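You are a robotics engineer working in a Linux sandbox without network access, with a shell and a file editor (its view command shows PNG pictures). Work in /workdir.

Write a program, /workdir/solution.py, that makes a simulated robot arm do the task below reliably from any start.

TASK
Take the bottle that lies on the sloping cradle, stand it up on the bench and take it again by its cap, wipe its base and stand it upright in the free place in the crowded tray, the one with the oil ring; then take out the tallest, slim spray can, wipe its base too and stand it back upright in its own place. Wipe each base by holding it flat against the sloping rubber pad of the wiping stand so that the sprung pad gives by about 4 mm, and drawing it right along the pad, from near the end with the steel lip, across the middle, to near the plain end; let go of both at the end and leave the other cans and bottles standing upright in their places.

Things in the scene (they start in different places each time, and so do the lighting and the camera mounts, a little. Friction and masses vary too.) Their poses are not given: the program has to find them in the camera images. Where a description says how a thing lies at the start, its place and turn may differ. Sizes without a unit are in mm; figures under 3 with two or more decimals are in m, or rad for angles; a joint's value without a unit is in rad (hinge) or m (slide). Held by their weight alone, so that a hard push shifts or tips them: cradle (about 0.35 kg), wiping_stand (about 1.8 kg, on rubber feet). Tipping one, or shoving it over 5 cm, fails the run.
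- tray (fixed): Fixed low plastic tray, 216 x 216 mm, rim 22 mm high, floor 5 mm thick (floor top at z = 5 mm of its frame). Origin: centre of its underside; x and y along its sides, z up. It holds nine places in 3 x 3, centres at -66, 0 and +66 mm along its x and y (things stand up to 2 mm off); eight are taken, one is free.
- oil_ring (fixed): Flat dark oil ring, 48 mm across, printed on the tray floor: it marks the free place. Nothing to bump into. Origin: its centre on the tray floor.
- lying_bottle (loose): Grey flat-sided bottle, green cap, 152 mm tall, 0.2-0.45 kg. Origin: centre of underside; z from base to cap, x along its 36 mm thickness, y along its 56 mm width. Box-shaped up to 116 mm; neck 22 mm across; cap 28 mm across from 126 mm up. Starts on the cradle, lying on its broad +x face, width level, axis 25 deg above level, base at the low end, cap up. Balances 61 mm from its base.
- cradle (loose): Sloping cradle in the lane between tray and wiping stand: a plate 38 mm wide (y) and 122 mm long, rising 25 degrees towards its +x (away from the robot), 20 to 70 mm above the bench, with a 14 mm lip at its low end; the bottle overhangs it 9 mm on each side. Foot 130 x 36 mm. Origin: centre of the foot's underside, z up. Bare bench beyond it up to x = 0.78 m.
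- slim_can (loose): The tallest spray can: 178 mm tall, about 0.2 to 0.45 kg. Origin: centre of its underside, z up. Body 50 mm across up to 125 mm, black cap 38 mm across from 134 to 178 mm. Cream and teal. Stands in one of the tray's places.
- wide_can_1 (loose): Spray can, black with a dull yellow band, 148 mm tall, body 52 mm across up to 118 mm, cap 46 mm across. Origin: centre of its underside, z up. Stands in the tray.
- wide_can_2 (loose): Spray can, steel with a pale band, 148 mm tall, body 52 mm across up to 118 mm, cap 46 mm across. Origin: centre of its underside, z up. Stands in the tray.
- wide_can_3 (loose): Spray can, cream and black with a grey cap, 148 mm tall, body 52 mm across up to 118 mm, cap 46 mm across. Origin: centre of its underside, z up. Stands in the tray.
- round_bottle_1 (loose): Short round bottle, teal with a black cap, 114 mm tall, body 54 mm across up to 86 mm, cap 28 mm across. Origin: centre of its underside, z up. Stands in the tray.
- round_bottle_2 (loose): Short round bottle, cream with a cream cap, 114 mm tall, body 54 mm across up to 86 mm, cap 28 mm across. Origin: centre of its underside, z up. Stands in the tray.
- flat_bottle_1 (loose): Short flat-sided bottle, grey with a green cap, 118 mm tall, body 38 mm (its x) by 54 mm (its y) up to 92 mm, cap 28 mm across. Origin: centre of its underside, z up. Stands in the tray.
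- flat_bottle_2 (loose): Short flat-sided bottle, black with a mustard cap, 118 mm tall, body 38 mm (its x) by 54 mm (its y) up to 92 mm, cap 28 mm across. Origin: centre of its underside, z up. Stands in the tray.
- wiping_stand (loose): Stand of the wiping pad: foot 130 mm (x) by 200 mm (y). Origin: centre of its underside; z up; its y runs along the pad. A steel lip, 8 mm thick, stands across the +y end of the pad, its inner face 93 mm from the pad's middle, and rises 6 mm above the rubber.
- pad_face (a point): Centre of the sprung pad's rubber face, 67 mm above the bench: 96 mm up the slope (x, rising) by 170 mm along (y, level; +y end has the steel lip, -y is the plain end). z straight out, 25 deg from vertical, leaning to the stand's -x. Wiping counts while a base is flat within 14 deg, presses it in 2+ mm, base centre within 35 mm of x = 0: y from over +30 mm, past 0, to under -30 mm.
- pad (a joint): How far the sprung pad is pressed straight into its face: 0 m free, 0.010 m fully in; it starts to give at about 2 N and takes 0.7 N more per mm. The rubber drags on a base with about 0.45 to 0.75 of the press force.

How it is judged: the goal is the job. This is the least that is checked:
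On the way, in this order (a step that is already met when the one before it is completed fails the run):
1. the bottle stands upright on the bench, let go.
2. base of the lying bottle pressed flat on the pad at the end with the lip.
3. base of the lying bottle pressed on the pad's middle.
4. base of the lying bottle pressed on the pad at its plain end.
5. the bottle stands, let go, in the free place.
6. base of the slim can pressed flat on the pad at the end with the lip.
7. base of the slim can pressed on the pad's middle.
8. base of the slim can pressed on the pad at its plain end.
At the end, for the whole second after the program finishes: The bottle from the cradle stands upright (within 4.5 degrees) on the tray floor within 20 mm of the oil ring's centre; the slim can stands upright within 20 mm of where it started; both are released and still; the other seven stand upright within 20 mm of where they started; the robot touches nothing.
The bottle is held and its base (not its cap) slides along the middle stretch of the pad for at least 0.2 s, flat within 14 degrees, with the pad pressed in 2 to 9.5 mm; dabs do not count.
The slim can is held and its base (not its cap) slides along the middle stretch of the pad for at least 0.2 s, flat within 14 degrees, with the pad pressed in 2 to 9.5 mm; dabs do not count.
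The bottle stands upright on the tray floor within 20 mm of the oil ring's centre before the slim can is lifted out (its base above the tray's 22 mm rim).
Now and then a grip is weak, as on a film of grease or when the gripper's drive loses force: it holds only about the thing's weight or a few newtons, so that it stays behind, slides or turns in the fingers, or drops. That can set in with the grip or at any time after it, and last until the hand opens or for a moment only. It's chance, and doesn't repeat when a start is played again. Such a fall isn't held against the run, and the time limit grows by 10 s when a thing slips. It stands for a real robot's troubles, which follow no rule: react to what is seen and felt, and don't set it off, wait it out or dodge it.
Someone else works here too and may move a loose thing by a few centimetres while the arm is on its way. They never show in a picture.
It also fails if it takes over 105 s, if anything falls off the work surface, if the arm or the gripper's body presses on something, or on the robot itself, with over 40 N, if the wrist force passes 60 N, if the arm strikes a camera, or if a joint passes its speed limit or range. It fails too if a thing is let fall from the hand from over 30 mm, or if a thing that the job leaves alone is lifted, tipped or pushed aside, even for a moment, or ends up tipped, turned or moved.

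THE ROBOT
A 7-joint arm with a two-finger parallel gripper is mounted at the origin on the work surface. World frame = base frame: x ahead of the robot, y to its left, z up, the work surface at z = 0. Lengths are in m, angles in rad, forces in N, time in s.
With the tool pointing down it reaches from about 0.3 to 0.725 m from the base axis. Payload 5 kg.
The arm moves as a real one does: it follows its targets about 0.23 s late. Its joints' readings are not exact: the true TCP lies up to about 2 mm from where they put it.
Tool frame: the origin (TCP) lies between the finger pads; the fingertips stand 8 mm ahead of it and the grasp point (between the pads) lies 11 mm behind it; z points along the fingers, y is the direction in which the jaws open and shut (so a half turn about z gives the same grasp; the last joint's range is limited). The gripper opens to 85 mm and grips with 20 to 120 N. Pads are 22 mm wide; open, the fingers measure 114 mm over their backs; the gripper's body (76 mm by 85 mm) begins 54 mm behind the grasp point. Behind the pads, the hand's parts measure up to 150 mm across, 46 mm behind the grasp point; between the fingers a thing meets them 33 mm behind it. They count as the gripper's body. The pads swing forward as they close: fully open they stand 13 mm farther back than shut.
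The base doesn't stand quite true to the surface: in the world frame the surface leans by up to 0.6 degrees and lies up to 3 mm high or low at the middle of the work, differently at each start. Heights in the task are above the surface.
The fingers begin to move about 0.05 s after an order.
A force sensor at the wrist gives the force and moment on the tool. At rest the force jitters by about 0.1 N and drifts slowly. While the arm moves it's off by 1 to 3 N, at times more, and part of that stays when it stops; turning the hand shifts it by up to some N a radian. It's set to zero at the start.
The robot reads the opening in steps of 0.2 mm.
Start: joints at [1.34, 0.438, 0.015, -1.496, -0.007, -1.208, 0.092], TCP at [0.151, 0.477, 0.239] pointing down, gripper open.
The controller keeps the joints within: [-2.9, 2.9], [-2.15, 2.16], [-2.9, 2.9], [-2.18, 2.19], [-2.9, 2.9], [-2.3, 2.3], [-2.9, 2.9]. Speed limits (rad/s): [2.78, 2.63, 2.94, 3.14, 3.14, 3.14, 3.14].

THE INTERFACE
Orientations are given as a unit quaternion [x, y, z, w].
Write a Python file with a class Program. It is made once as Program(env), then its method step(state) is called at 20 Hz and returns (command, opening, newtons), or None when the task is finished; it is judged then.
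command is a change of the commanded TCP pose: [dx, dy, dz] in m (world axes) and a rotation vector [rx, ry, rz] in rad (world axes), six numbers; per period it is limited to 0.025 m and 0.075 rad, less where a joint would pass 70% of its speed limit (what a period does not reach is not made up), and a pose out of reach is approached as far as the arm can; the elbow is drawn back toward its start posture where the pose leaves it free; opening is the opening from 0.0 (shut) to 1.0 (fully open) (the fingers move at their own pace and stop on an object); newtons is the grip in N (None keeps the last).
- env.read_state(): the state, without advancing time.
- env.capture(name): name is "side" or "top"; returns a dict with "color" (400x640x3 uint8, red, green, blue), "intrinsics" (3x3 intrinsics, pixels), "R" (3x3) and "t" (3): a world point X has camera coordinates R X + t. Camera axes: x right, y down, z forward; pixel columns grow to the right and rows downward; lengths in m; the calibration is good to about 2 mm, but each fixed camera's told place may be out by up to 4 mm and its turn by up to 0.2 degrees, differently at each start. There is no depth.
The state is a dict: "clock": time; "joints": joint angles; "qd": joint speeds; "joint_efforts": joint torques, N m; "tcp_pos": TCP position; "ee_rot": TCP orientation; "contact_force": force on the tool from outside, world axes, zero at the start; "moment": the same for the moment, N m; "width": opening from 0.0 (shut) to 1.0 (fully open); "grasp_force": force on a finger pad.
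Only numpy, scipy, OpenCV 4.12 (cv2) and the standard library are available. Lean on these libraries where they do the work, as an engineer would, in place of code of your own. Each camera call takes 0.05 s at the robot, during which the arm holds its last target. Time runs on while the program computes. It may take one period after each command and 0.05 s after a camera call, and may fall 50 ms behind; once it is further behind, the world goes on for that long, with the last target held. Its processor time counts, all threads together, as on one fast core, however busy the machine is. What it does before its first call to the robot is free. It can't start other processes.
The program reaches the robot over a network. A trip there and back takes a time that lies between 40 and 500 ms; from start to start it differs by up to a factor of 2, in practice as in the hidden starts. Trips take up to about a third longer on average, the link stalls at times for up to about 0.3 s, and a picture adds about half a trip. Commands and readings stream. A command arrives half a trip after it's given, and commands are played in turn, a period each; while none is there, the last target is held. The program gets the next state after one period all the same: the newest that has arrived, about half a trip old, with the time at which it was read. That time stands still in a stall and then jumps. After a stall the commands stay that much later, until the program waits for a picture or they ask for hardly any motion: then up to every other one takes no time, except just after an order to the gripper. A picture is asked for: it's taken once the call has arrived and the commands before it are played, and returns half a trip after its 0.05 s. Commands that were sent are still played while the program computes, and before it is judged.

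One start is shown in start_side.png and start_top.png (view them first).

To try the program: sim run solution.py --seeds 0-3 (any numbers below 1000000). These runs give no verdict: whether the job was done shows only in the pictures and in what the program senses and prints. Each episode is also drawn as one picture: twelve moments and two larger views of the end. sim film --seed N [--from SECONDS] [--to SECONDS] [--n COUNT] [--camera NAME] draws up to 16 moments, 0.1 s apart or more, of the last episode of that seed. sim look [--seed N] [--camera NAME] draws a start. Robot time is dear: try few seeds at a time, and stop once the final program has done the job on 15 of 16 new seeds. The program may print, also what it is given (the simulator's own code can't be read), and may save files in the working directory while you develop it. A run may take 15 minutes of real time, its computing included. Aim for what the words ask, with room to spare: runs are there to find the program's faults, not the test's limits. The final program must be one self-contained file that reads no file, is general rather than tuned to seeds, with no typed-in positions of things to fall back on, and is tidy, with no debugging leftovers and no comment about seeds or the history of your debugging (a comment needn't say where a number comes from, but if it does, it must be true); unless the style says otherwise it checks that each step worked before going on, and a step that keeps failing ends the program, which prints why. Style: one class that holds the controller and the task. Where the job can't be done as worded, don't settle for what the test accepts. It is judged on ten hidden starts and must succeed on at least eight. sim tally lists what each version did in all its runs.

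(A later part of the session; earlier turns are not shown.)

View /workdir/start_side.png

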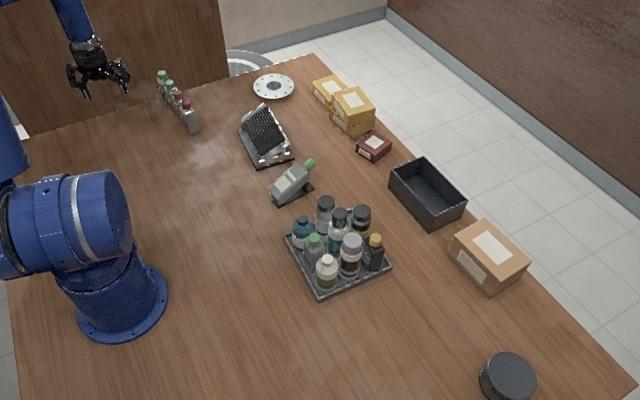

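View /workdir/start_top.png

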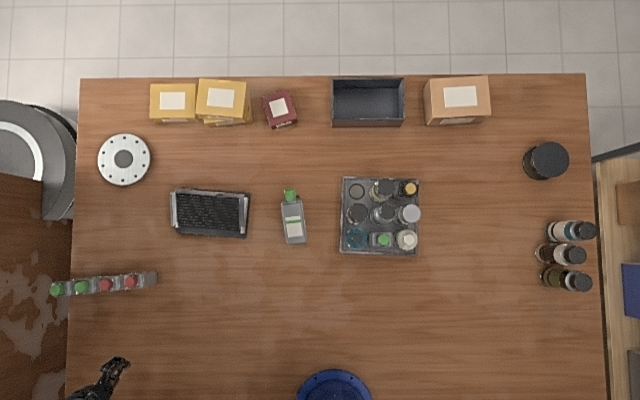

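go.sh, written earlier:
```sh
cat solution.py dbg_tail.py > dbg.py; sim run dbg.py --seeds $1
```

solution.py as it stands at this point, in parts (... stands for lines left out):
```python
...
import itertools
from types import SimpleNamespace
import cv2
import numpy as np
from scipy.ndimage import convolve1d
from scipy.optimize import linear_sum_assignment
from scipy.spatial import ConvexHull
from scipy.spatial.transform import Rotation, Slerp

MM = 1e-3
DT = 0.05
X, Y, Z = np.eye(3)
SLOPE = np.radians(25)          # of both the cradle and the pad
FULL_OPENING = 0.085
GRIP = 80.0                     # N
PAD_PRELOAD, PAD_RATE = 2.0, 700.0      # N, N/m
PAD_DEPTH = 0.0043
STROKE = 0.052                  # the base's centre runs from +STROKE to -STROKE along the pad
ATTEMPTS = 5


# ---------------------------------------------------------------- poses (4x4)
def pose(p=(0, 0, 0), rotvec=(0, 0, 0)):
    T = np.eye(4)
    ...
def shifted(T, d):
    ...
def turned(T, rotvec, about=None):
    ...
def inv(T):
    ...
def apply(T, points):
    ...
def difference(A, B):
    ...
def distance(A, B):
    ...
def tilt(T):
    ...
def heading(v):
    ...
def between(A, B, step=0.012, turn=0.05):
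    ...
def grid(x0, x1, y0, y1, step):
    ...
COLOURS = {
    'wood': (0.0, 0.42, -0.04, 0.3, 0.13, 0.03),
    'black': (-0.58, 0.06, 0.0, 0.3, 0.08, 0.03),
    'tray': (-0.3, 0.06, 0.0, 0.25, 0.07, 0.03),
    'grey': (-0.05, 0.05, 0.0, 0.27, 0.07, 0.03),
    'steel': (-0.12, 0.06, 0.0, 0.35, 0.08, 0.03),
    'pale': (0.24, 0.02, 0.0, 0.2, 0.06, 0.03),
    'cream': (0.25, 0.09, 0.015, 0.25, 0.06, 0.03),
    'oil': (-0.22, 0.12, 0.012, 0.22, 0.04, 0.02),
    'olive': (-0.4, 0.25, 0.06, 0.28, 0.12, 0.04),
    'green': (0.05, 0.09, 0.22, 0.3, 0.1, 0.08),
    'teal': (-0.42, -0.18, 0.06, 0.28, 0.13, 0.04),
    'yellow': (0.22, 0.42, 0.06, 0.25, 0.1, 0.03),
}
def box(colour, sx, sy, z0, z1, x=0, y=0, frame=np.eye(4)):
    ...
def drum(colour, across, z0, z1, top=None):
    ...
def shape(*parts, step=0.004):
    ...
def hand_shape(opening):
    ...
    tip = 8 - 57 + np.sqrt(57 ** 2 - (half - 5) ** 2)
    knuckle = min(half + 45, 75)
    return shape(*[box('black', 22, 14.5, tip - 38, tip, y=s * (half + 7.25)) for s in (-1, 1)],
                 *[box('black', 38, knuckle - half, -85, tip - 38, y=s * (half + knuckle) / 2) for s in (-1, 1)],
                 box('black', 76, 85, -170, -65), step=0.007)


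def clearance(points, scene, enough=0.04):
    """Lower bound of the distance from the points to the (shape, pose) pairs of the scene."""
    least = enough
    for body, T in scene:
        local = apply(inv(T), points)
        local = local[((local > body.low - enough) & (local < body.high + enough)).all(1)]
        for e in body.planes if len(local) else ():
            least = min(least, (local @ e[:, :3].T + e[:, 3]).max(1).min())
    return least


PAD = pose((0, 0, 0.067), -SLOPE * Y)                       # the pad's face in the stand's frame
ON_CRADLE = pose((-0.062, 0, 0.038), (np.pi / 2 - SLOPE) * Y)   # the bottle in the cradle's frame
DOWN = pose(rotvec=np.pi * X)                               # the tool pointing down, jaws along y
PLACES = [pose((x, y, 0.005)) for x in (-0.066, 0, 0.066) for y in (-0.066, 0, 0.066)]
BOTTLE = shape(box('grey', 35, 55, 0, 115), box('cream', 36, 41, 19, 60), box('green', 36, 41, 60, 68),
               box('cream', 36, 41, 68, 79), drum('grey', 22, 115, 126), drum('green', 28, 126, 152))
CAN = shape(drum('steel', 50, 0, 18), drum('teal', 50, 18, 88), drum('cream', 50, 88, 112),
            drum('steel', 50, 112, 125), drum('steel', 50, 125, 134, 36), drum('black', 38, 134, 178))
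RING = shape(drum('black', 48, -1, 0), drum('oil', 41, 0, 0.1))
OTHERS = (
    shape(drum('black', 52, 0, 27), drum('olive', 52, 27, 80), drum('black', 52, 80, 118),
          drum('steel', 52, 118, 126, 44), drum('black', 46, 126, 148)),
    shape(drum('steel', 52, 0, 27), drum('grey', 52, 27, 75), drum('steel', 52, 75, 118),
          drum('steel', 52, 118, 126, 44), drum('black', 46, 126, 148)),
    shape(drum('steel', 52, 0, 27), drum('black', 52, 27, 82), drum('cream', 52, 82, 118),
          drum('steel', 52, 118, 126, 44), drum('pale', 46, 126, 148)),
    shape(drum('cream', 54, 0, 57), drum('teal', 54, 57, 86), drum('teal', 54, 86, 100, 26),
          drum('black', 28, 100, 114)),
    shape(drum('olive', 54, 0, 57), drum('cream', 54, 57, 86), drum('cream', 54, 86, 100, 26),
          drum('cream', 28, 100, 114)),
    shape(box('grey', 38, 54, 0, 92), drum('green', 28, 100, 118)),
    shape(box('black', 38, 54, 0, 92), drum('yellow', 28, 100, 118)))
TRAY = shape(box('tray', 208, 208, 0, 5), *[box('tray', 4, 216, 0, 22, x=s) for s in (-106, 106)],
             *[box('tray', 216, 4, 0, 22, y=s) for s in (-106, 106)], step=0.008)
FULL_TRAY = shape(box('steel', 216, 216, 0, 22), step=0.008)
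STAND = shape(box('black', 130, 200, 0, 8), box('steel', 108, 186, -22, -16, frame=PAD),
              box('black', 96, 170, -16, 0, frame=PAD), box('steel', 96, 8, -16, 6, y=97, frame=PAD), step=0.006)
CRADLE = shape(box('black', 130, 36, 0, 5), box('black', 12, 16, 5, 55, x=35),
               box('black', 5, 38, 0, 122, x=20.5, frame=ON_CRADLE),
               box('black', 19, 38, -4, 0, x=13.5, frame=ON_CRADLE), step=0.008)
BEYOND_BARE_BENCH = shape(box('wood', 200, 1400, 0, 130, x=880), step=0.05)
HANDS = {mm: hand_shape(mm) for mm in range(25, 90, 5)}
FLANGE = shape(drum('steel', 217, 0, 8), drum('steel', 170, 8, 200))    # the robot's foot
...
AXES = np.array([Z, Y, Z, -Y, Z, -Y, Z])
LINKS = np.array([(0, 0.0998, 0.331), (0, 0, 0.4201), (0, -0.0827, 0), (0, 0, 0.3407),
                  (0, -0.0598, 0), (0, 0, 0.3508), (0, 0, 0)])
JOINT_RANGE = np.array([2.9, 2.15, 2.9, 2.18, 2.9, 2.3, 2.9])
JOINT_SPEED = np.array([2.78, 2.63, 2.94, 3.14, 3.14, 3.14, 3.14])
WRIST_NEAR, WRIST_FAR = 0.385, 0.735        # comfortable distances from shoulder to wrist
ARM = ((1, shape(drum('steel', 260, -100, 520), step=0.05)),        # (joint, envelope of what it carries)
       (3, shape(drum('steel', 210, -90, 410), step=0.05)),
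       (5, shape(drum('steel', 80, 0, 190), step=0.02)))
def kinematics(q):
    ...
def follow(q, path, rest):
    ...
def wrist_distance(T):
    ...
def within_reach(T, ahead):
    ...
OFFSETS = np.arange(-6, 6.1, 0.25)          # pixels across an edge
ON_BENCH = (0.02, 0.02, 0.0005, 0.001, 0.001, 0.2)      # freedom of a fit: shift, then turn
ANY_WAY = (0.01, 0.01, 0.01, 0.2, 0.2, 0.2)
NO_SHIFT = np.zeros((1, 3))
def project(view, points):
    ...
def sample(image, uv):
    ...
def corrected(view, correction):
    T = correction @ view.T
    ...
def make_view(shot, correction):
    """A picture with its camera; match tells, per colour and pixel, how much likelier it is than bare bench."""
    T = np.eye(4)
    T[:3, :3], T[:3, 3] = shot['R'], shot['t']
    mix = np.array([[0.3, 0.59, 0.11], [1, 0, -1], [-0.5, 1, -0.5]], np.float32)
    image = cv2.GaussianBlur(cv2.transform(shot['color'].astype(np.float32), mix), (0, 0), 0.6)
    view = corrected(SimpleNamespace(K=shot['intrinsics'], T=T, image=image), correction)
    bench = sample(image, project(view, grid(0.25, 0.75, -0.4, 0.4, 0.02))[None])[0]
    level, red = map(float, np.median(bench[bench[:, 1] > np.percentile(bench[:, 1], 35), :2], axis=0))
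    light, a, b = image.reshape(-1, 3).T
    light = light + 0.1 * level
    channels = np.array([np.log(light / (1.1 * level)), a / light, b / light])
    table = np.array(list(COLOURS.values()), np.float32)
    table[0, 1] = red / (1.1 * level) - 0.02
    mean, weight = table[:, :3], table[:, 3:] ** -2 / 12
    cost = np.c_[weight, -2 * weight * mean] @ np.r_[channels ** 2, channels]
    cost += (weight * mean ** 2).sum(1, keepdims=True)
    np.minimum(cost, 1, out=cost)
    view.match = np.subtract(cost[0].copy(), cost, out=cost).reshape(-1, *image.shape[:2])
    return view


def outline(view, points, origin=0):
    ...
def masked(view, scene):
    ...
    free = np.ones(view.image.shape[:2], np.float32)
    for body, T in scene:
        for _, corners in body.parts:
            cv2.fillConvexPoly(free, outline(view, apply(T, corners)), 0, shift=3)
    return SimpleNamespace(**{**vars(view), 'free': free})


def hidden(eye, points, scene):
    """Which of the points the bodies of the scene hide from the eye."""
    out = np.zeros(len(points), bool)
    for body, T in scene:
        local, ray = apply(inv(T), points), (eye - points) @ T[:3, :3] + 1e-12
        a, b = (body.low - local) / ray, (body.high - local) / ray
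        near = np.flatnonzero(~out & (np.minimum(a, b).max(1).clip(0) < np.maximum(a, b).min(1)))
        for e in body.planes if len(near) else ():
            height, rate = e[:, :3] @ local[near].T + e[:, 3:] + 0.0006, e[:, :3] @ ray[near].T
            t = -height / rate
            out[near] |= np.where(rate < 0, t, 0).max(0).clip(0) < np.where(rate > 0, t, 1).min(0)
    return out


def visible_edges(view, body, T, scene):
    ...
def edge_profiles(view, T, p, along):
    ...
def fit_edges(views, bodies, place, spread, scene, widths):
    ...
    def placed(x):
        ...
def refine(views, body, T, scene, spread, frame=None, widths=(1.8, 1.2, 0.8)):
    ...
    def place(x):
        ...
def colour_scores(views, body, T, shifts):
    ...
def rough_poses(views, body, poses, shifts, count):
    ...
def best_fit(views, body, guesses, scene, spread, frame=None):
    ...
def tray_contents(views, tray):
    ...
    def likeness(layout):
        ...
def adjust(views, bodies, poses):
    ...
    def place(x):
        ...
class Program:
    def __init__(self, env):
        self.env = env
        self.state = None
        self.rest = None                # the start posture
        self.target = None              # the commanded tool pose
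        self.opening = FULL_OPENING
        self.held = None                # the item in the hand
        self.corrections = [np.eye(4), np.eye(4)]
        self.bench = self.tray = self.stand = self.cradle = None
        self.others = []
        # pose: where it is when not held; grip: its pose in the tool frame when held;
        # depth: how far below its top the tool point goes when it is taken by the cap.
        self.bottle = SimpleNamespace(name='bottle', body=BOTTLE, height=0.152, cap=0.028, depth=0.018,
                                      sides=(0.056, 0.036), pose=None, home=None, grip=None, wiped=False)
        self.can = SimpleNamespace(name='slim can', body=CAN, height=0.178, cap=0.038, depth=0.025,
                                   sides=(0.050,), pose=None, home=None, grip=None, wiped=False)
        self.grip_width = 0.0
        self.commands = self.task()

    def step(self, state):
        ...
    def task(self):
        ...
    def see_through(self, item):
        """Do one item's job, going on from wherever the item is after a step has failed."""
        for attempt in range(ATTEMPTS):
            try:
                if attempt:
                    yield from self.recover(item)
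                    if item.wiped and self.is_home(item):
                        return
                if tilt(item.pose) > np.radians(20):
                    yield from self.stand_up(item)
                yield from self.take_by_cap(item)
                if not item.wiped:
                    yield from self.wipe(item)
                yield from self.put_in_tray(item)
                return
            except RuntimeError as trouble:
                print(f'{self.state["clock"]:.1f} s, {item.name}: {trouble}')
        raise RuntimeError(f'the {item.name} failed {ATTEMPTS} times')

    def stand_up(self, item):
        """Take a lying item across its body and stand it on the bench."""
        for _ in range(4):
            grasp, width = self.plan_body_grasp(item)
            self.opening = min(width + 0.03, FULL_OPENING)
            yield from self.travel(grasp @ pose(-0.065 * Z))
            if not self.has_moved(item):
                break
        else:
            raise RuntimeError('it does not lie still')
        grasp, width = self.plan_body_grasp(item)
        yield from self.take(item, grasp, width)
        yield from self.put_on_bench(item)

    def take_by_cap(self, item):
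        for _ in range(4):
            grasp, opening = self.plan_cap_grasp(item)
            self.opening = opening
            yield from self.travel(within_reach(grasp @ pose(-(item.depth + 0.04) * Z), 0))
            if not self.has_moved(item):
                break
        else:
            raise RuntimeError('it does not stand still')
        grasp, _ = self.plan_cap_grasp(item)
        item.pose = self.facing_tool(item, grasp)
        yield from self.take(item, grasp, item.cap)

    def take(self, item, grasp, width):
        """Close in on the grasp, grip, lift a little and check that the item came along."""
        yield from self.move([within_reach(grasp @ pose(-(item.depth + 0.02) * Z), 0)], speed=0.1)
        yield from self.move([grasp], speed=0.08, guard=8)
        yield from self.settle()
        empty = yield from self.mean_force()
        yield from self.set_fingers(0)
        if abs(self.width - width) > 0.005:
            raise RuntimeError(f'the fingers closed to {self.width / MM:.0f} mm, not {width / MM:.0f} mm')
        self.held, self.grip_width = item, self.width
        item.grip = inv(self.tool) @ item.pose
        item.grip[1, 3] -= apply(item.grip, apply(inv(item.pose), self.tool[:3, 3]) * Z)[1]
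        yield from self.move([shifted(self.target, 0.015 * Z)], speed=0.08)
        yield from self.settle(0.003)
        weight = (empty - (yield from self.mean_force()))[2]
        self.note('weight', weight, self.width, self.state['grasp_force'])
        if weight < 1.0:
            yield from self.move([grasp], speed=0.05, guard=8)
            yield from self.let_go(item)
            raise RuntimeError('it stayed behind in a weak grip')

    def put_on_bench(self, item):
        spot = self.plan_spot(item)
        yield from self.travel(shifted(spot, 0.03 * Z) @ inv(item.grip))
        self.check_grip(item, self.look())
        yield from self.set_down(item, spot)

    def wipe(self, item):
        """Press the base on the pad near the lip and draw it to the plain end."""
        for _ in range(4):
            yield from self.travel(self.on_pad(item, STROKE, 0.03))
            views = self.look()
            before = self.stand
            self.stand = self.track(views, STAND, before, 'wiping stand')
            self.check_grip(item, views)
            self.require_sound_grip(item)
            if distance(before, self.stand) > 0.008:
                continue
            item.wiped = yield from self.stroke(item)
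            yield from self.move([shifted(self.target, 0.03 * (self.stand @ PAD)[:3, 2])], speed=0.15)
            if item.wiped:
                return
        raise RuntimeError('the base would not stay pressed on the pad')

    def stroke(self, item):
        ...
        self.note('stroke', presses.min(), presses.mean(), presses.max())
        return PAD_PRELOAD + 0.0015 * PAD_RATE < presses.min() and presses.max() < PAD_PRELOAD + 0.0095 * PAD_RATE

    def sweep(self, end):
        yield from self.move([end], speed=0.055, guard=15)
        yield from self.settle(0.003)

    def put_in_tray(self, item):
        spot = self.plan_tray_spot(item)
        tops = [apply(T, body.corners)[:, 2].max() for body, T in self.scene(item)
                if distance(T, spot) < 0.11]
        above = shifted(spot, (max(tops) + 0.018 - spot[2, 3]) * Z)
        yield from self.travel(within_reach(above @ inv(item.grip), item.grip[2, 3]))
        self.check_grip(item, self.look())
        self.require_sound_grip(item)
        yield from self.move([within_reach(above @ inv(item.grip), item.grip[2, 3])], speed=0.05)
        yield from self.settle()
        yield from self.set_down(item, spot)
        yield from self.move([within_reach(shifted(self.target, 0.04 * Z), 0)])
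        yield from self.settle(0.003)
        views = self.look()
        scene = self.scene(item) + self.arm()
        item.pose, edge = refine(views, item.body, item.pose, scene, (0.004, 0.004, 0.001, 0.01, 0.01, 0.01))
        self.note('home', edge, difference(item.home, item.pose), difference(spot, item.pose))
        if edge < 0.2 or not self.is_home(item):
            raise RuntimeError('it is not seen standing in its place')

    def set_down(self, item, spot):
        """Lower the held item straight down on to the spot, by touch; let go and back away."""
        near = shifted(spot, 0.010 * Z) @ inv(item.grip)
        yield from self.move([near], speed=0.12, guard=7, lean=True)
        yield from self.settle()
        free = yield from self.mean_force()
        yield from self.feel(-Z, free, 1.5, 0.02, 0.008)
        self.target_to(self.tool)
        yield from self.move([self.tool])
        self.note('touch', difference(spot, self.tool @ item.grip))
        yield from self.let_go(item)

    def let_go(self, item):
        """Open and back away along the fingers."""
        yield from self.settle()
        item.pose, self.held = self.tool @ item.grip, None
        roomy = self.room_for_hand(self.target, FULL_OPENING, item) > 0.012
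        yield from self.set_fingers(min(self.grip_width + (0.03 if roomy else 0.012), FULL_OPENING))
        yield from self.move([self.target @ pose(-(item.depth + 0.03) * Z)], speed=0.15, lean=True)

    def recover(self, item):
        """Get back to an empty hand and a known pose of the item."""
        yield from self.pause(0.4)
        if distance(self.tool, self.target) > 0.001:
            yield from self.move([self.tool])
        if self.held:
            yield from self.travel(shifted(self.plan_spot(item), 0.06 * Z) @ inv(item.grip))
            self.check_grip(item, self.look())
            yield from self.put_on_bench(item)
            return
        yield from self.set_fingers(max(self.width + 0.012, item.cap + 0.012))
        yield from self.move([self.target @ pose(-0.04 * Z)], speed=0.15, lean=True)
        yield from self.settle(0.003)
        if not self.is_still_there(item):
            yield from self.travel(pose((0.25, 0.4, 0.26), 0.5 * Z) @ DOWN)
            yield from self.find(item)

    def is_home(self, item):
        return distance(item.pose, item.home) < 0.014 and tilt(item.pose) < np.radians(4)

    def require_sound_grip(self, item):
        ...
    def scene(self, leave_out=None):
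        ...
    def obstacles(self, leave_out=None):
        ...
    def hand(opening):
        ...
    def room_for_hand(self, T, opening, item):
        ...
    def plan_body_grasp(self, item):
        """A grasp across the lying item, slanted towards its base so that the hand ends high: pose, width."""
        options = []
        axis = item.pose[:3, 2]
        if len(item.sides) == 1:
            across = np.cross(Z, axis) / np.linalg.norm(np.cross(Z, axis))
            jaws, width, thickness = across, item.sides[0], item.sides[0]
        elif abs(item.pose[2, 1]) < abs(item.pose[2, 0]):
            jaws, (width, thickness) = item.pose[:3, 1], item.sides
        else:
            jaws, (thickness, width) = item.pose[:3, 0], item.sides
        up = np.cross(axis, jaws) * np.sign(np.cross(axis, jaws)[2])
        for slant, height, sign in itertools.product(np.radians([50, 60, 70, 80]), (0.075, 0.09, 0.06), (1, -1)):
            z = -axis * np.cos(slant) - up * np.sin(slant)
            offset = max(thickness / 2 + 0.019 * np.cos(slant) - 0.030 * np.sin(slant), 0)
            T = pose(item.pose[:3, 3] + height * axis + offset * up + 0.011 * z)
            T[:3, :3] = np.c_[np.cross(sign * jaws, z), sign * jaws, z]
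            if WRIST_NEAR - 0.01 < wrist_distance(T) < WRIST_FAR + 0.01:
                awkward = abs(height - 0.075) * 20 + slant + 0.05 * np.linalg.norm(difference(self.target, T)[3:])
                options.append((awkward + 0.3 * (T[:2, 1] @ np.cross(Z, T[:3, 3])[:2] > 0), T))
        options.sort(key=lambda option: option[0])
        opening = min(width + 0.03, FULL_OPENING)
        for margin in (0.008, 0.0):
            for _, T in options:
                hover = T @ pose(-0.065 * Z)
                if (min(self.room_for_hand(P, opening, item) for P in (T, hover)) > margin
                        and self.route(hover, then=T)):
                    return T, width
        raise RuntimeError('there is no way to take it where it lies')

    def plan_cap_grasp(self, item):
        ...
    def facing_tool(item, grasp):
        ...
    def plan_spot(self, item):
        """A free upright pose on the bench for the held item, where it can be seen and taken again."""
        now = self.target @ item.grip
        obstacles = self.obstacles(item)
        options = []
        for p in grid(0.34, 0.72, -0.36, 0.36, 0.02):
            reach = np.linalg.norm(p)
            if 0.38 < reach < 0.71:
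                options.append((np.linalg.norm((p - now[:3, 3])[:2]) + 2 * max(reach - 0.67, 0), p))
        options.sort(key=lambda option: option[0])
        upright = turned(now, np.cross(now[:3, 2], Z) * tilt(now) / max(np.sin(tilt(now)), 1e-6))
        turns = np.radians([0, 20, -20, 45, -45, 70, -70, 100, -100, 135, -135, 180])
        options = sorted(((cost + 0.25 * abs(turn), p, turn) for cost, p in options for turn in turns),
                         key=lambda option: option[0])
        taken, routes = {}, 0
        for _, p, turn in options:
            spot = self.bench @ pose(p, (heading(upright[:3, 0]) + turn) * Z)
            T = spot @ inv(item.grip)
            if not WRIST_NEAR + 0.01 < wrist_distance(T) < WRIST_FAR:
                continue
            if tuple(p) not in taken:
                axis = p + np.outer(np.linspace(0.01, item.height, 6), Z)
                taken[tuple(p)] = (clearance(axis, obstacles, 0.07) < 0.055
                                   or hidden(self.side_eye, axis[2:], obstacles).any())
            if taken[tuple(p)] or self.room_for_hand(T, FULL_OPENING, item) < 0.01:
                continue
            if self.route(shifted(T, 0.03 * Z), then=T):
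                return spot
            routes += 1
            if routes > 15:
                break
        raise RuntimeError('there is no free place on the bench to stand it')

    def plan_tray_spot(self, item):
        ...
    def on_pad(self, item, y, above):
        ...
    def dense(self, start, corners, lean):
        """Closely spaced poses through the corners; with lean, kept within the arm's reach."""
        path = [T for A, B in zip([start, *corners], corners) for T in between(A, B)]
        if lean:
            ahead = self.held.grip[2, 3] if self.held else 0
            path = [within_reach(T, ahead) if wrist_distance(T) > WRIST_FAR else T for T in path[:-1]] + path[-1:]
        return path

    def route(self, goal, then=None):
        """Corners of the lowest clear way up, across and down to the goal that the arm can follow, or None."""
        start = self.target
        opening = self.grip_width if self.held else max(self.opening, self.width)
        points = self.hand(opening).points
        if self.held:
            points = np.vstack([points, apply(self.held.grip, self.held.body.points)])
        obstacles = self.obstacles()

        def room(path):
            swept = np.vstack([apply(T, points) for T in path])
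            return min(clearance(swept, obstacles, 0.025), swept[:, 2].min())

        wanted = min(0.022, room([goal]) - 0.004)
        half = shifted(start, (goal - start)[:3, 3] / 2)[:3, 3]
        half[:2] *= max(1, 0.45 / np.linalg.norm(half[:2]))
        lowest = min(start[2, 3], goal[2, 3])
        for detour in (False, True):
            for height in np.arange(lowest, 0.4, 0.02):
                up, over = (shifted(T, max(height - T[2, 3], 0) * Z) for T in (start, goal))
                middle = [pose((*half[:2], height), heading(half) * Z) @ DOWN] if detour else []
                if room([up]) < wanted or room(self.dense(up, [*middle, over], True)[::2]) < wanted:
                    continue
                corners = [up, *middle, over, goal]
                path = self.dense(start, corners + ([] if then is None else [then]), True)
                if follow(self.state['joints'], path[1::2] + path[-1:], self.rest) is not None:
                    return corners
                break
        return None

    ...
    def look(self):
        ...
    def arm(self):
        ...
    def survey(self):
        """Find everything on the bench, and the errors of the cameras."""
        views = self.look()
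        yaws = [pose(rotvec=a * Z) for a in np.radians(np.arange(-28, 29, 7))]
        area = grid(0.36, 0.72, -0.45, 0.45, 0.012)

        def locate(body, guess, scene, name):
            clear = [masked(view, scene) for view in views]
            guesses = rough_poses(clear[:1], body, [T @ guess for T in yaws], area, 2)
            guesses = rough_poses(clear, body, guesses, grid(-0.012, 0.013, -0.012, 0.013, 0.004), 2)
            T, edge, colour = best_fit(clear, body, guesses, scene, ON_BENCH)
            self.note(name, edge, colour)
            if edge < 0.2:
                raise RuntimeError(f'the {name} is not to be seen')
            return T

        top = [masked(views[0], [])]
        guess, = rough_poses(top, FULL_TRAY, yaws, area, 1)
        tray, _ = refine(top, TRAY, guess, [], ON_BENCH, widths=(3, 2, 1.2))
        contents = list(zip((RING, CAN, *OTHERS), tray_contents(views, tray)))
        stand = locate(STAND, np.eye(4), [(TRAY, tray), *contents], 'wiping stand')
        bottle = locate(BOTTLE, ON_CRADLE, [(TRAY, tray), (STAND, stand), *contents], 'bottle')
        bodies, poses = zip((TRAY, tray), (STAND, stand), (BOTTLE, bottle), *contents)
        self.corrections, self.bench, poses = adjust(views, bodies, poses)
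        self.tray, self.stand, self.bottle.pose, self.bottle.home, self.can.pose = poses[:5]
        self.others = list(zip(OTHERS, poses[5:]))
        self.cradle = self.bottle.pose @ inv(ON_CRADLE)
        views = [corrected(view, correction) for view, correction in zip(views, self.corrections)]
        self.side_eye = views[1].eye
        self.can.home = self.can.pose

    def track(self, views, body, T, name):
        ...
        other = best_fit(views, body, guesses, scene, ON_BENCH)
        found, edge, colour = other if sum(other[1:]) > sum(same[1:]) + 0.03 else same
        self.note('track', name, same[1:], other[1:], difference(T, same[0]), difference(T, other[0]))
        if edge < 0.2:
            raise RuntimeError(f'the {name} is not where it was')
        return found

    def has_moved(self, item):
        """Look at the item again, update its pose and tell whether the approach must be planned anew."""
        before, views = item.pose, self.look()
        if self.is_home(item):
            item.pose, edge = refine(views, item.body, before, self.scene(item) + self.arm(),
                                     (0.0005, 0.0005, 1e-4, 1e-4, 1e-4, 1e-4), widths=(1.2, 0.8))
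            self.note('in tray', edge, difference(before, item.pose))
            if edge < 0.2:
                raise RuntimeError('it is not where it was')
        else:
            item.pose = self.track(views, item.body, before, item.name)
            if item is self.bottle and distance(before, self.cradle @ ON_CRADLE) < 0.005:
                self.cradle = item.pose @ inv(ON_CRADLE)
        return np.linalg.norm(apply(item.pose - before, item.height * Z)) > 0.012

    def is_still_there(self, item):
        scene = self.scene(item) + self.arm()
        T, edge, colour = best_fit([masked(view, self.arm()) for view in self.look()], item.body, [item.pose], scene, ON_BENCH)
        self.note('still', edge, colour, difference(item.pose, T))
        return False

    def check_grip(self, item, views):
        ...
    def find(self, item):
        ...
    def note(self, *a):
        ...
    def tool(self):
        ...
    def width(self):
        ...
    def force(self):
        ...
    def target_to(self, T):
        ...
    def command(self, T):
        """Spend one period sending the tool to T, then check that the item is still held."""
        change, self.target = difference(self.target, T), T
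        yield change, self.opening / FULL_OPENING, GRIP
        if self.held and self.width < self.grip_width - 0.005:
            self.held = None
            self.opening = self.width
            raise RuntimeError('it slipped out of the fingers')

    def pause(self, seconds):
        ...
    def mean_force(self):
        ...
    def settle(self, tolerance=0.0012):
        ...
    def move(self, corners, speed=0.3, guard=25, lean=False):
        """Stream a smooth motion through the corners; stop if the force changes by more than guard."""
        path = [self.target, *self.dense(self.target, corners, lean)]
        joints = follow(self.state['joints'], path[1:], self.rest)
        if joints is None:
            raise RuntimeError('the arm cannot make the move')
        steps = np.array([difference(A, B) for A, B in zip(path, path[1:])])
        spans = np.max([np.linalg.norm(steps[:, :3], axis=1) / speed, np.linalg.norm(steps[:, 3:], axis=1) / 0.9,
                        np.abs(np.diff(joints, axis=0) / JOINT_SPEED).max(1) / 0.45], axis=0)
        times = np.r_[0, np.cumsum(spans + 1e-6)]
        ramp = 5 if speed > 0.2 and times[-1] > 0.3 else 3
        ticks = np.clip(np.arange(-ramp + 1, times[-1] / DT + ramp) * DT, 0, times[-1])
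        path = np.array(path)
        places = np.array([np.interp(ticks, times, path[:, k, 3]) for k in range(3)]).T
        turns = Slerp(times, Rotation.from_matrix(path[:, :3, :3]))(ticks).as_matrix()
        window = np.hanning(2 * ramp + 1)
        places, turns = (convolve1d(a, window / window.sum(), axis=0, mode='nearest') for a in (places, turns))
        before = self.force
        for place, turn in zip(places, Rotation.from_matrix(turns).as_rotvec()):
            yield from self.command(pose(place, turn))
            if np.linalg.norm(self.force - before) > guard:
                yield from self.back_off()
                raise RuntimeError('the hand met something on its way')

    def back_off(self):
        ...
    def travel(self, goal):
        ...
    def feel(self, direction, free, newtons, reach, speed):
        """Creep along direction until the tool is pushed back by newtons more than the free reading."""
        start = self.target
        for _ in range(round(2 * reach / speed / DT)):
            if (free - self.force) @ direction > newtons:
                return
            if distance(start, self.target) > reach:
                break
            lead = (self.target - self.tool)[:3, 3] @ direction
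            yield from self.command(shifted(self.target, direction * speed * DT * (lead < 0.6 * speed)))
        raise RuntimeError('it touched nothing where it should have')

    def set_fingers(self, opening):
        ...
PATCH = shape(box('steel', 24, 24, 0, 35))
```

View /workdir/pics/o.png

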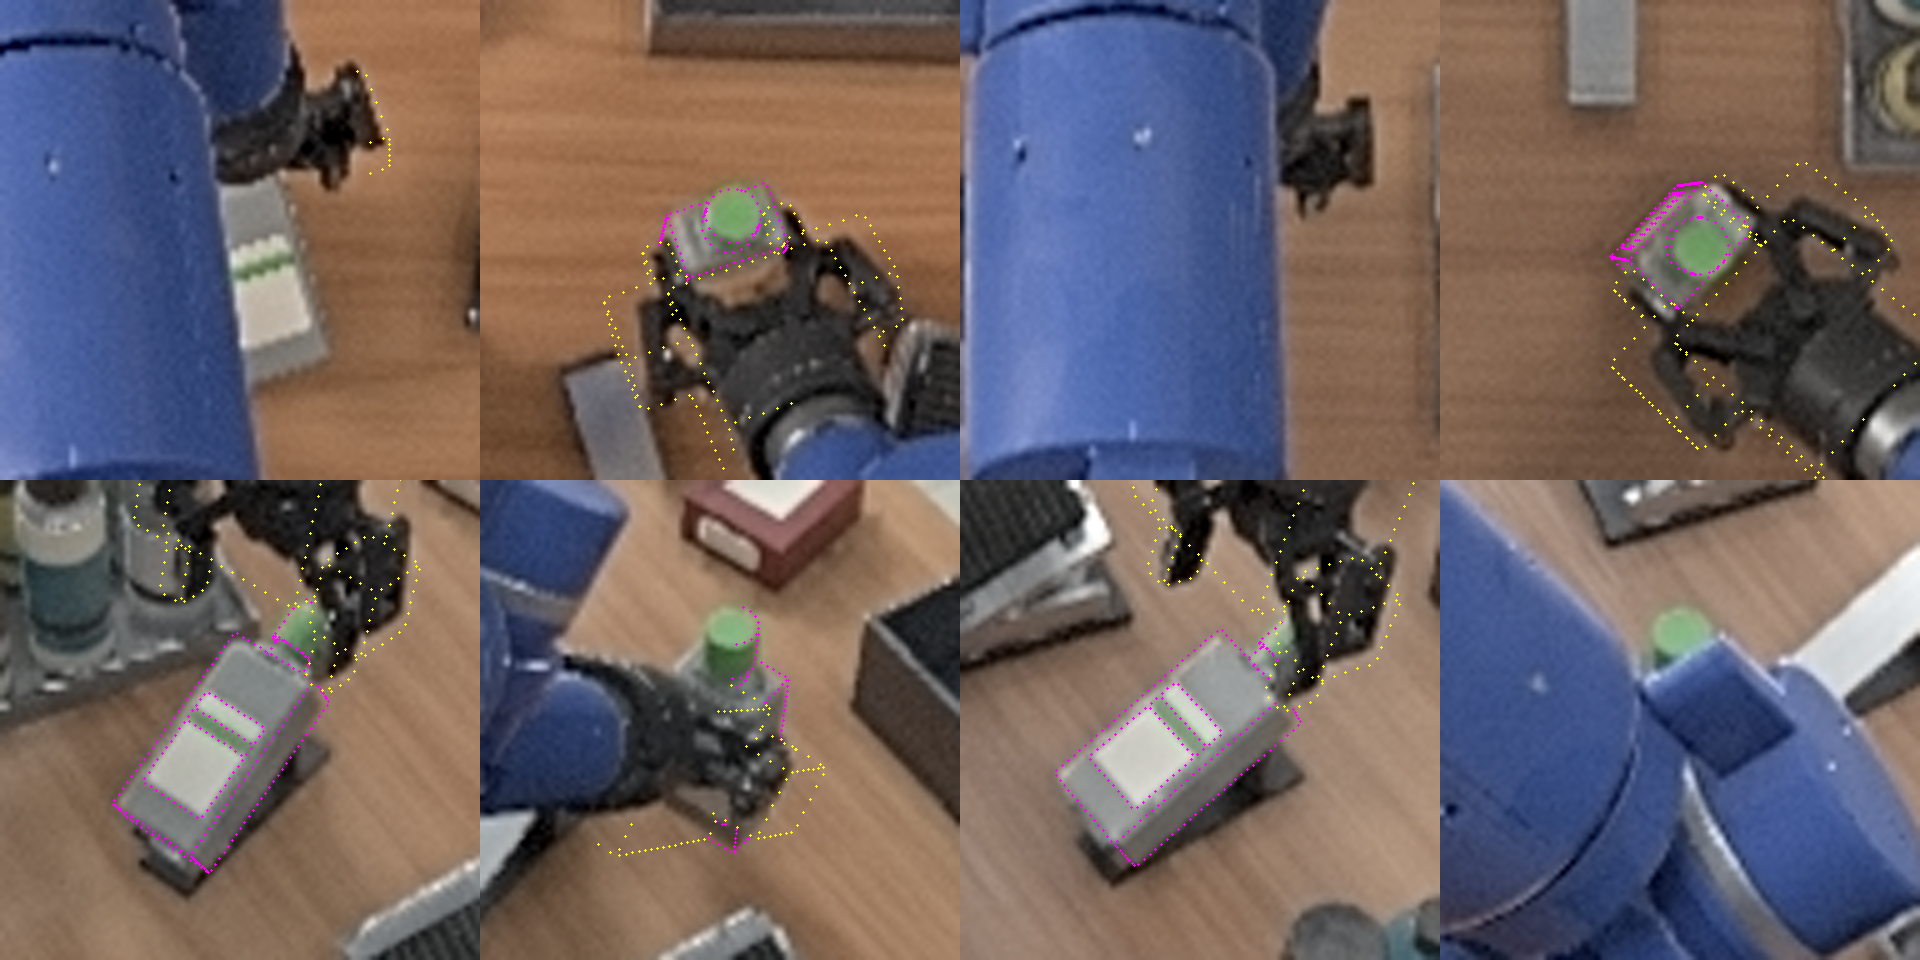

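```bash
cd /workdir; cat > ed.py <<'E'
import re
class Ed:
    def __init__(s): s.s=open('solution.py').read()
    def r(s,a,b):
        assert s.s.count(a)==1,(s.s.count(a),a); s.s=s.s.replace(a,b)
    def fn(s,name,new):
        m=re.search(r'^( *)def %s\(.*?\n(?=\n*(?:\1(?:def |@|# --)|class |# --|[A-Z_]+ = )|\Z)'%name,s.s,re.S|re.M)
        assert m,name
        s.s=s.s[:m.start()]+(new.strip('\n')+'\n' if new else '')+s.s[m.end()+(0 if new else 1):]
    def w(s): open('solution.py','w').write(s.s)
E
python3 - <<'E'
from ed import *
e=Ed()
e.r("GRIP = 80.0                     # N\n","FIRM, LIGHT = 80.0, 20.0        # grips, N; the light one lets a thing slide rather than be rammed down\n")
e.r("self.opening / FULL_OPENING, GRIP","self.opening / FULL_OPENING, self.squeeze")
e.r("        self.held = None                # the","        self.squeeze = FIRM\n        self.held = None                # the")
e.r("        self.others = []\n","        self.others = []\n        self.first_views = None\n")
e.r("        yield from self.set_fingers(0)\n","        self.squeeze = FIRM\n        yield from self.set_fingers(0)\n")
e.r("""            yield from self.move([grasp], speed=0.05, guard=8)
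            yield from self.let_go(item)
""","""            self.held = None
""")
e.fn('put_on_bench','''
    def put_on_bench(self, item):
        for _ in range(3):
            spot = self.plan_spot(item)
            yield from self.travel(shifted(spot, 0.035 * Z) @ inv(item.grip))
            if not self.has_slipped(item, self.look()):
                break
        else:
            raise RuntimeError('it keeps shifting in the fingers')
        yield from self.set_down(item, spot)
''')
e.r("""            self.check_grip(item, views)
            self.require_sound_grip(item)
            if distance(before, self.stand) > 0.008:
""","""            slipped = self.has_slipped(item, views)
            self.require_sound_grip(item)
            if slipped or self.stand is not before:
""")
e.fn('put_in_tray','''
    def put_in_tray(self, item):
        for _ in range(3):
            spot = self.plan_tray_spot(item)
            tops = [apply(T, body.corners)[:, 2].max() for body, T in self.scene(item) if distance(T, spot) < 0.11]
            above = shifted(spot, (max(tops) + 0.018 - spot[2, 3]) * Z)
            yield from self.travel(within_reach(above @ inv(item.grip), item.grip[2, 3]))
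            if not self.has_slipped(item, self.look()):
                break
            self.require_sound_grip(item)
        else:
            raise RuntimeError('it keeps shifting in the fingers')
        yield from self.set_down(item, spot)
        if not self.is_home(item):
            raise RuntimeError('it does not stand in its place')
''')
e.fn('set_down','''
    def set_down(self, item, spot):
        """Lower the held item straight on to the spot, let go at the first touch and see that it stands."""
        self.squeeze = LIGHT
        yield from self.move([shifted(spot, 0.008 * Z) @ inv(item.grip)], speed=0.12, guard=7, lean=True)
        yield from self.settle()
        roomy = self.room_for_hand(spot @ inv(item.grip), FULL_OPENING, item) > 0.012
        free = yield from self.mean_force()
        yield from self.feel(-Z, free, 1.2, 0.02, 0.0045)
        self.note('touch', difference(spot, self.tool @ item.grip))
        item.pose, self.held = shifted(spot, (self.tool @ item.grip - spot)[:3, 3]), None
        self.opening = min(self.grip_width + (0.03 if roomy else 0.012), FULL_OPENING)
        yield from self.command(shifted(self.target, (self.tool - self.target)[2, 3] * Z + MM * Z))
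        yield from self.set_fingers(self.opening)
        yield from self.move(self.way_out(self.target), speed=0.2, lean=True)
        yield from self.settle(0.003)
        if not self.is_seen(item):
            raise RuntimeError('it is not seen standing where it was put')

    @staticmethod
    def way_out(T):
        """Corners that take the open fingers off a standing item."""
        back = T @ pose(-0.015 * Z)
        return [back, within_reach(shifted(back, 0.06 * Z), 0)]
''')
e.fn('let_go','')
e.fn('recover','''
    def recover(self, item):
        """Get back to an empty hand and a known pose of the item."""
        self.squeeze = FIRM
        yield from self.pause(0.4)
        yield from self.back_off()
        if self.held:
            yield from self.put_on_bench(item)
            return
        yield from self.set_fingers(max(self.width, self.grip_width) + 0.012)
        yield from self.move(self.way_out(self.target), speed=0.2, lean=True)
        yield from self.settle(0.003)
        if not self.is_seen(item):
            yield from self.travel(pose((0.25, 0.4, 0.26), 0.5 * Z) @ DOWN)
            yield from self.find(item)
''')
e.r("self.route(hover, then=T)","self.route(hover, then=[T])")
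e.r("self.route(shifted(T, 0.03 * Z), then=T)","self.route(shifted(T, 0.035 * Z), then=[T, *self.way_out(T)])")
e.r("def route(self, goal, then=None)","def route(self, goal, then=())")
e.r("corners + ([] if then is None else [then])","[*corners, *then]")
e.r("        self.side_eye = views[1].eye\n        self.can.home = self.can.pose\n","""        self.side_eye = views[1].eye
        self.can.home = self.can.pose
        self.first_views = [masked(view, [(BOTTLE, self.bottle.pose), (CAN, self.can.pose)]) for view in views]
""")
e.r("    view.match = np.subtract","    view.channels, view.bench_cost = channels, cost[0].copy()\n    view.match = np.subtract")
e.r("np.subtract(cost[0].copy(), cost","np.subtract(view.bench_cost, cost")
e.r('''def hidden(eye''','''def against(view, first):
    """The view, with a colour's match lowered where the pixel looks as it did in the first, masked view."""
    cost = np.float32([0.15, 0.05, 0.025]) ** -2 / 12 @ (view.channels - first.channels) ** 2
    explained = np.maximum(view.bench_cost - cost, 0).reshape(first.free.shape) * first.free
    return SimpleNamespace(**{**vars(view), 'match': view.match - explained})


def hidden(eye''')
e.fn('track','''
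    def item_views(self, views):
        """The views for finding an item: the robot masked, and what has not changed explained away."""
        return [masked(against(view, first), self.arm()) for view, first in zip(views, self.first_views)]

    def track(self, views, body, T, name):
        """T itself if the body is still there, or else the pose to which it has been moved on the bench."""
        scene = [thing for thing in self.scene() if thing[0] is not body and thing[0] is not CRADLE] + self.arm()
        if self.held:
            scene.append((self.held.body, self.tool @ self.held.grip))
        views = [masked(view, scene) for view in views] if body is STAND else self.item_views(views)
        turns = [turned(T, a * Z) for a in np.radians(np.arange(-24, 25, 8))]
        guesses = rough_poses(views, body, turns, grid(-0.07, 0.071, -0.07, 0.071, 0.005), 2)
        same = best_fit(views, body, [T], scene, IN_PLACE)
        other = best_fit(views, body, [T, *guesses], scene, ON_BENCH)
        self.note('track', name, same[1:], other[1:], difference(T, same[0]), difference(T, other[0]))
        moved = sum(other[1:]) > sum(same[1:]) + 0.06 and displacement(body, T, other[0]) > 0.006
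        if (other if moved else same)[1] < 0.2:
            raise RuntimeError(f'the {name} is not where it was')
        return other[0] if moved else T
''')
e.fn('has_moved','''
    def has_moved(self, item):
        """Look at the item again, and update its pose if someone has moved it."""
        before = item.pose
        item.pose = self.track(self.look(), item.body, before, item.name)
        if item is self.bottle and distance(before, self.cradle @ ON_CRADLE) < 0.005:
            self.cradle = item.pose @ inv(ON_CRADLE)
        return item.pose is not before
''')
e.fn('is_still_there','''
    def is_seen(self, item):
        """Whether the item is seen where it is thought to be; if so its pose is touched up."""
        T, edge, colour = best_fit(self.item_views(self.look()), item.body, [item.pose],
                                   self.scene(item) + self.arm(), IN_PLACE)
        self.note('seen', edge, colour, difference(item.pose, T))
        if edge > 0.25:
            item.pose = T
        return edge > 0.25
''')
e.fn('check_grip','''
    def has_slipped(self, item, views):
        """Whether the held item has slid along the pads or turned between them; if so, note how it sits now."""
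        tool = self.tool
        scene, views = self.scene(item) + self.arm(), self.item_views(views)
        T, pads = tool @ item.grip, tool @ pose(-0.011 * Z)
        turns = [turned(T, a * tool[:3, 1], pads[:3, 3]) for a in np.radians(np.arange(-60, 61, 6))]
        slides = np.mgrid[-0.008:0.009:0.004, 0:1, -0.012:0.025:0.004].reshape(3, -1).T @ tool[:3, :3].T
        same = best_fit(views, item.body, [T], scene, IN_PLACE)
        other = best_fit(views, item.body, [T, *rough_poses(views, item.body, turns, slides, 2)], scene,
                         (0.002, 0.0005, 0.002, 0.002, 0.03, 0.002), pads)
        self.note('grip', same[1:], other[1:], difference(item.grip, inv(tool) @ same[0]), difference(item.grip, inv(tool) @ other[0]))
        slipped = sum(other[1:]) > sum(same[1:]) + 0.08 and displacement(item.body, T, other[0]) > 0.006
        if slipped:
            item.grip = inv(tool) @ other[0]
        return slipped
''')
e.r("ANY_WAY =","IN_PLACE = (0.0003, 0.0003, 0.0003, 0.001, 0.001, 0.002)\nANY_WAY =")
e.r('''def clearance(''','''def displacement(body, A, B):
    """How far the body's points move at most from pose A to pose B."""
    return np.linalg.norm(apply(A - B, body.corners), axis=1).max()


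def clearance(''')
e.fn('target_to','')
e.r("(lead < 0.6 * speed)","(lead < 0.45 * speed + 0.0004)")
e.r("for _ in range(round(2 * reach / speed / DT)):","for _ in range(round(3 * reach / speed / DT)):")
e.r("""        grasp, width = self.plan_body_grasp(item)
        yield from self.take""","        yield from self.take")
e.r("""        grasp, _ = self.plan_cap_grasp(item)
""","")
e.r("""        yield from self.move([within_reach(grasp @ pose(-(item.depth + 0.02) * Z), 0)], speed=0.1)
        yield from self.move([grasp], speed=0.08, guard=8)
""","""        yield from self.move([grasp], speed=0.09, guard=8, lean=True)
""")
e.r("""            if np.linalg.norm(self.force - before) > guard:""","""            if np.linalg.norm(self.force - before) > guard:""")
e.w()
E
time sh go.sh 2-3
```

```text
seed 2: ran (82.35 s, 3.5 s of it while the program computed)
  peaks (forces smoothed over 0.04 s; joint_speed as a share of its limit): {'wrist_N': 33.23, 'joint_speed': 0.44}; upsets: ['wiping_stand was moved 19 mm at 31.4 s']
  printed:
    LOG logs/r20783366.pkl
    0.4 wiping stand 0.51 0.78
    0.4 bottle 0.38 0.72
    5.2 track bottle [0.35 0.34] [0.35 0.34] [0.0 0.0 0.0 mm -0.0 0.0 0.0 d] [0.4 -0.0 -0.0 mm -0.0 0.0 0.3 d]
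    8.7 weight 2.82 0.0548 84.59
    12.6 grip [0.41 0.21] [0.41 0.2 ] [0.0 0.1 0.0 mm 0.0 -0.0 -0.0 d] [0.5 0.2 0.5 mm 0.0 0.2 -0.0 d]
    14.9 touch [0.1 0.6 5.6 mm 0.0 -0.1 0.0 d]
    16.8 seen 0.32 0.19 [-0.4 -0.2 -0.1 mm 0.0 -0.0 -0.0 d]
    20.5 track bottle [0.24 0.13] [0.28 0.13] [-0.1 -0.1 -0.1 mm 0.0 -0.0 -0.0 d] [-4.2 -5.1 -0.0 mm 0.0 -0.0 -10.7 d]
    24.7 weight 2.51 0.0251 78.68
    27.6 track wiping stand [0.52 0.62] [0.52 0.62] [-0.1 0.1 -0.3 mm -0.0 -0.0 -0.0 d] [0.0 0.4 -0.8 mm -0.0 -0.0 -0.0 d]
    27.6 grip [0.41 0.35] [0.41 0.35] [-0.3 -0.3 -0.0 mm -0.0 0.0 -0.0 d] [-0.7 -0.5 -3.0 mm 0.0 0.0 -0.0 d]
    30.7 press 4.96 0.0001
    33.2 stroke -0.42 1.14 5.45
    35.6 track wiping stand [0.22 0.59] [0.54 0.69] [-0.5 -0.5 -0.0 mm 0.0 -0.0 0.0 d] [16.5 -8.8 -0.7 mm 0.0 -0.0 0.1 d]
    35.6 grip [0.4  0.35] [0.38 0.38] [-0.3 -0.1 -0.1 mm 0.0 0.0 -0.0 d] [-3.2 -0.1 6.8 mm 0.0 -2.4 -0.0 d]
    37.0 track wiping stand [0.55 0.57] [0.55 0.57] [0.1 0.1 -0.2 mm -0.0 -0.0 -0.0 d] [0.3 0.2 -0.7 mm 0.0 -0.0 -0.2 d]
    37.0 grip [0.39 0.25] [0.4  0.25] [-0.4 -0.2 -0.0 mm -0.0 0.0 -0.0 d] [-1.5 -0.4 -0.2 mm 0.0 -0.5 -0.0 d]
    40.5 press 5.28 -0.0004
    43.0 stroke 4.81 5.14 5.4
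    47.4 grip [0.29 0.09] [0.31 0.12] [-0.8 -0.1 0.2 mm -0.0 0.0 0.0 d] [-0.0 -0.0 11.2 mm 0.0 2.7 0.0 d]
    50.6 touch [-1.4 -0.7 7.0 mm -0.1 0.1 0.0 d]
    52.6 seen 0.25 0.0858 [-0.2 0.0 -0.1 mm 0.0 -0.0 -0.0 d]
    55.8 track slim can [0.4 0.4] [0.42 0.4 ] [0.3 0.1 0.3 mm -0.0 0.0 0.0 d] [1.6 1.6 0.1 mm -0.0 -0.0 -0.6 d]
    59.6 weight 2.72 0.0361 80.02
    63.2 track wiping stand [0.55 0.61] [0.56 0.61] [0.1 0.1 -0.2 mm -0.0 -0.0 -0.0 d] [0.3 0.3 -0.7 mm 0.0 -0.0 -0.2 d]
    63.2 grip [0.47 0.32] [0.49 0.35] [-0.0 -0.1 -0.3 mm 0.0 -0.0 -0.0 d] [-1.4 0.2 -6.7 mm -0.0 -1.9 0.0 d]
    66.8 press 5.77 -0.0011
    67.9 press 5.01 -0.0
    70.5 stroke 3.26 4.51 5.22
    74.1 grip [0.35 0.24] [0.39 0.25] [-0.2 -0.3 -0.4 mm -0.0 0.0 -0.0 d] [0.2 -0.2 -3.8 mm -0.0 0.6 -0.0 d]
    79.1 touch [0.3 0.1 0.2 mm -0.1 -0.0 0.0 d]
    80.9 seen 0.4 0.39 [0.5 0.2 0.3 mm -0.0 0.0 0.0 d]
seed 3: stopped at 105.01 s: out of time (105.01 s, 5.8 s of it while the program computed)
  peaks (forces smoothed over 0.04 s; joint_speed as a share of its limit): {'wrist_N': 37.43, 'joint_speed': 0.48}; upsets: ['wiping_stand was moved 25 mm at 2.7 s']
  printed:
    LOG logs/r20783473.pkl
    0.4 wiping stand 0.48 0.68
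    0.4 bottle 0.39 0.6
    5.6 track bottle [0.33 0.2 ] [0.33 0.21] [0.1 0.0 0.0 mm -0.0 0.0 0.0 d] [0.7 0.0 -0.0 mm -0.0 0.0 0.3 d]
    9.3 weight 3.73 0.0547 84.8
    13.6 grip [0.31 0.23] [0.31 0.25] [-0.0 -0.1 -0.0 mm -0.0 0.0 0.0 d] [-6.1 -0.2 5.1 mm 0.0 0.3 0.0 d]
    17.5 touch [0.3 0.5 0.3 mm 0.1 -0.1 0.0 d]
    19.4 seen 0.31 0.22 [-0.0 0.1 -0.0 mm -0.0 -0.0 -0.0 d]
    22.2 track bottle [0.3  0.07] [0.33 0.07] [-0.0 -0.2 -0.1 mm 0.0 -0.0 0.0 d] [-0.7 -1.3 -0.0 mm 0.0 -0.0 3.1 d]
    25.3 s, bottle: the hand met something on its way
    27.1 grip [0.24 0.05] [0.26 0.19] [-0.1 0.2 0.1 mm 0.0 0.0 -0.0 d] [75.9 0.1 -3.2 mm -0.0 33.2 0.0 d]
    29.7 grip [0.17 0.34] [0.28 0.47] [0.0 0.1 0.0 mm 0.0 -0.0 -0.0 d] [-50.6 0.8 -0.6 mm -0.0 -17.0 0.0 d]
    31.9 grip [0.23 0.22] [0.24 0.22] [-0.0 0.0 0.0 mm 0.0 -0.0 0.0 d] [-2.9 0.1 0.1 mm 0.0 -1.6 -0.0 d]
    35.6 touch [0.2 0.4 1.5 mm 0.1 -0.0 0.0 d]
    37.5 seen 0.0966 -0.0654 [0.0 -0.1 -0.0 mm 0.0 0.0 0.0 d]
    37.5 s, bottle: it is not seen standing where it was put
    39.9 seen 0.0969 -0.0678 [0.1 -0.0 -0.0 mm 0.0 0.0 0.0 d]
    43.6 find 0.37 0.62 p[ 0.417 -0.084  0.017] z[ 0.66  0.75 -0.04]
    44.6 find 0.38 0.62 p[ 0.417 -0.084  0.017] z[ 0.66  0.75 -0.04]
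    48.2 track bottle [0.32 0.31] [0.33 0.33] [0.1 0.0 0.0 mm 0.0 0.0 -0.0 d] [1.4 -0.3 -0.1 mm -0.0 0.0 0.8 d]
    52.0 weight 3.75 0.0548 84.83
    55.7 grip [0.25 0.36] [0.32 0.33] [-0.1 -0.0 -0.1 mm -0.0 0.0 0.0 d] [-0.1 -0.1 1.0 mm 0.0 2.2 0.0 d]
    59.9 touch [0.4 0.4 -0.6 mm 0.1 -0.0 -0.0 d]
    61.8 seen 0.31 0.22 [0.1 0.2 -0.0 mm -0.0 -0.0 -0.0 d]
    65.9 track bottle [0.25 0.07] [0.28 0.09] [0.2 0.1 0.1 mm -0.0 0.0 0.0 d] [1.4 1.2 -0.0 mm 0.0 -0.0 1.3 d]
    69.5 weight 3.94 0.0254 78.76
    72.9 track wiping stand [0.12 0.22] [0.52 0.53] [-0.2 0.4 0.0 mm -0.0 -0.0 0.0 d] [-12.4 21.0 -0.2 mm 0.0 -0.0 0.3 d]
    72.9 grip [0.37 0.28] [0.38 0.32] [0.8 -0.8 -0.0 mm -0.0 -0.0 -0.0 d] [-0.3 -2.3 14.7 mm 0.2 -1.8 -0.0 d]
    74.7 track wiping stand [0.51 0.58] [0.51 0.58] [0.0 0.0 -0.1 mm 0.0 -0.0 -0.0 d] [0.1 0.1 -0.2 mm 0.0 -0.0 -0.0 d]
    74.7 grip [0.38 0.32] [0.35 0.41] [0.6 -0.2 0.0 mm 0.0 -0.0 -0.0 d] [-4.2 -0.8 19.3 mm 0.1 -4.6 -0.0 d]
    77.8 press 4.95 0.0001
    80.3 stroke 4.74 5.2 6.35
    84.9 grip [0.24 0.12] [0.3  0.12] [0.4 0.1 -0.1 mm 0.0 -0.0 -0.0 d] [3.1 -0.2 -0.2 mm 0.0 1.2 0.0 d]
    90.8 touch [0.4 0.2 -0.4 mm -0.0 -0.1 -0.0 d]
    92.7 seen 0.28 0.14 [0.4 -0.4 0.0 mm 0.0 0.0 -0.0 d]
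    94.6 track slim can [0.36 0.28] [0.39 0.29] [0.1 0.1 0.1 mm -0.0 0.0 0.0 d] [1.3 1.1 -0.0 mm 0.0 -0.0 6.8 d]
    98.3 weight 4.03 0.0359 80.13
    103.3 track wiping stand [0.51 0.59] [0.51 0.59] [-0.0 0.0 -0.1 mm 0.0 -0.0 -0.0 d] [0.0 0.1 -0.2 mm 0.0 -0.0 -0.1 d]
    103.3 grip [0.48 0.36] [0.5  0.37] [-0.2 -0.4 -0.3 mm -0.0 0.0 0.0 d] [0.7 -0.4 -2.6 mm 0.0 0.8 -0.0 d]
seed 2 drawn, picture: /workdir/pics/film_19_2.png
seed 3 drawn, picture: /workdir/pics/film_19_3.png
2 run

real	4m7.689s
user	0m0.089s
sys	0m0.032s
```

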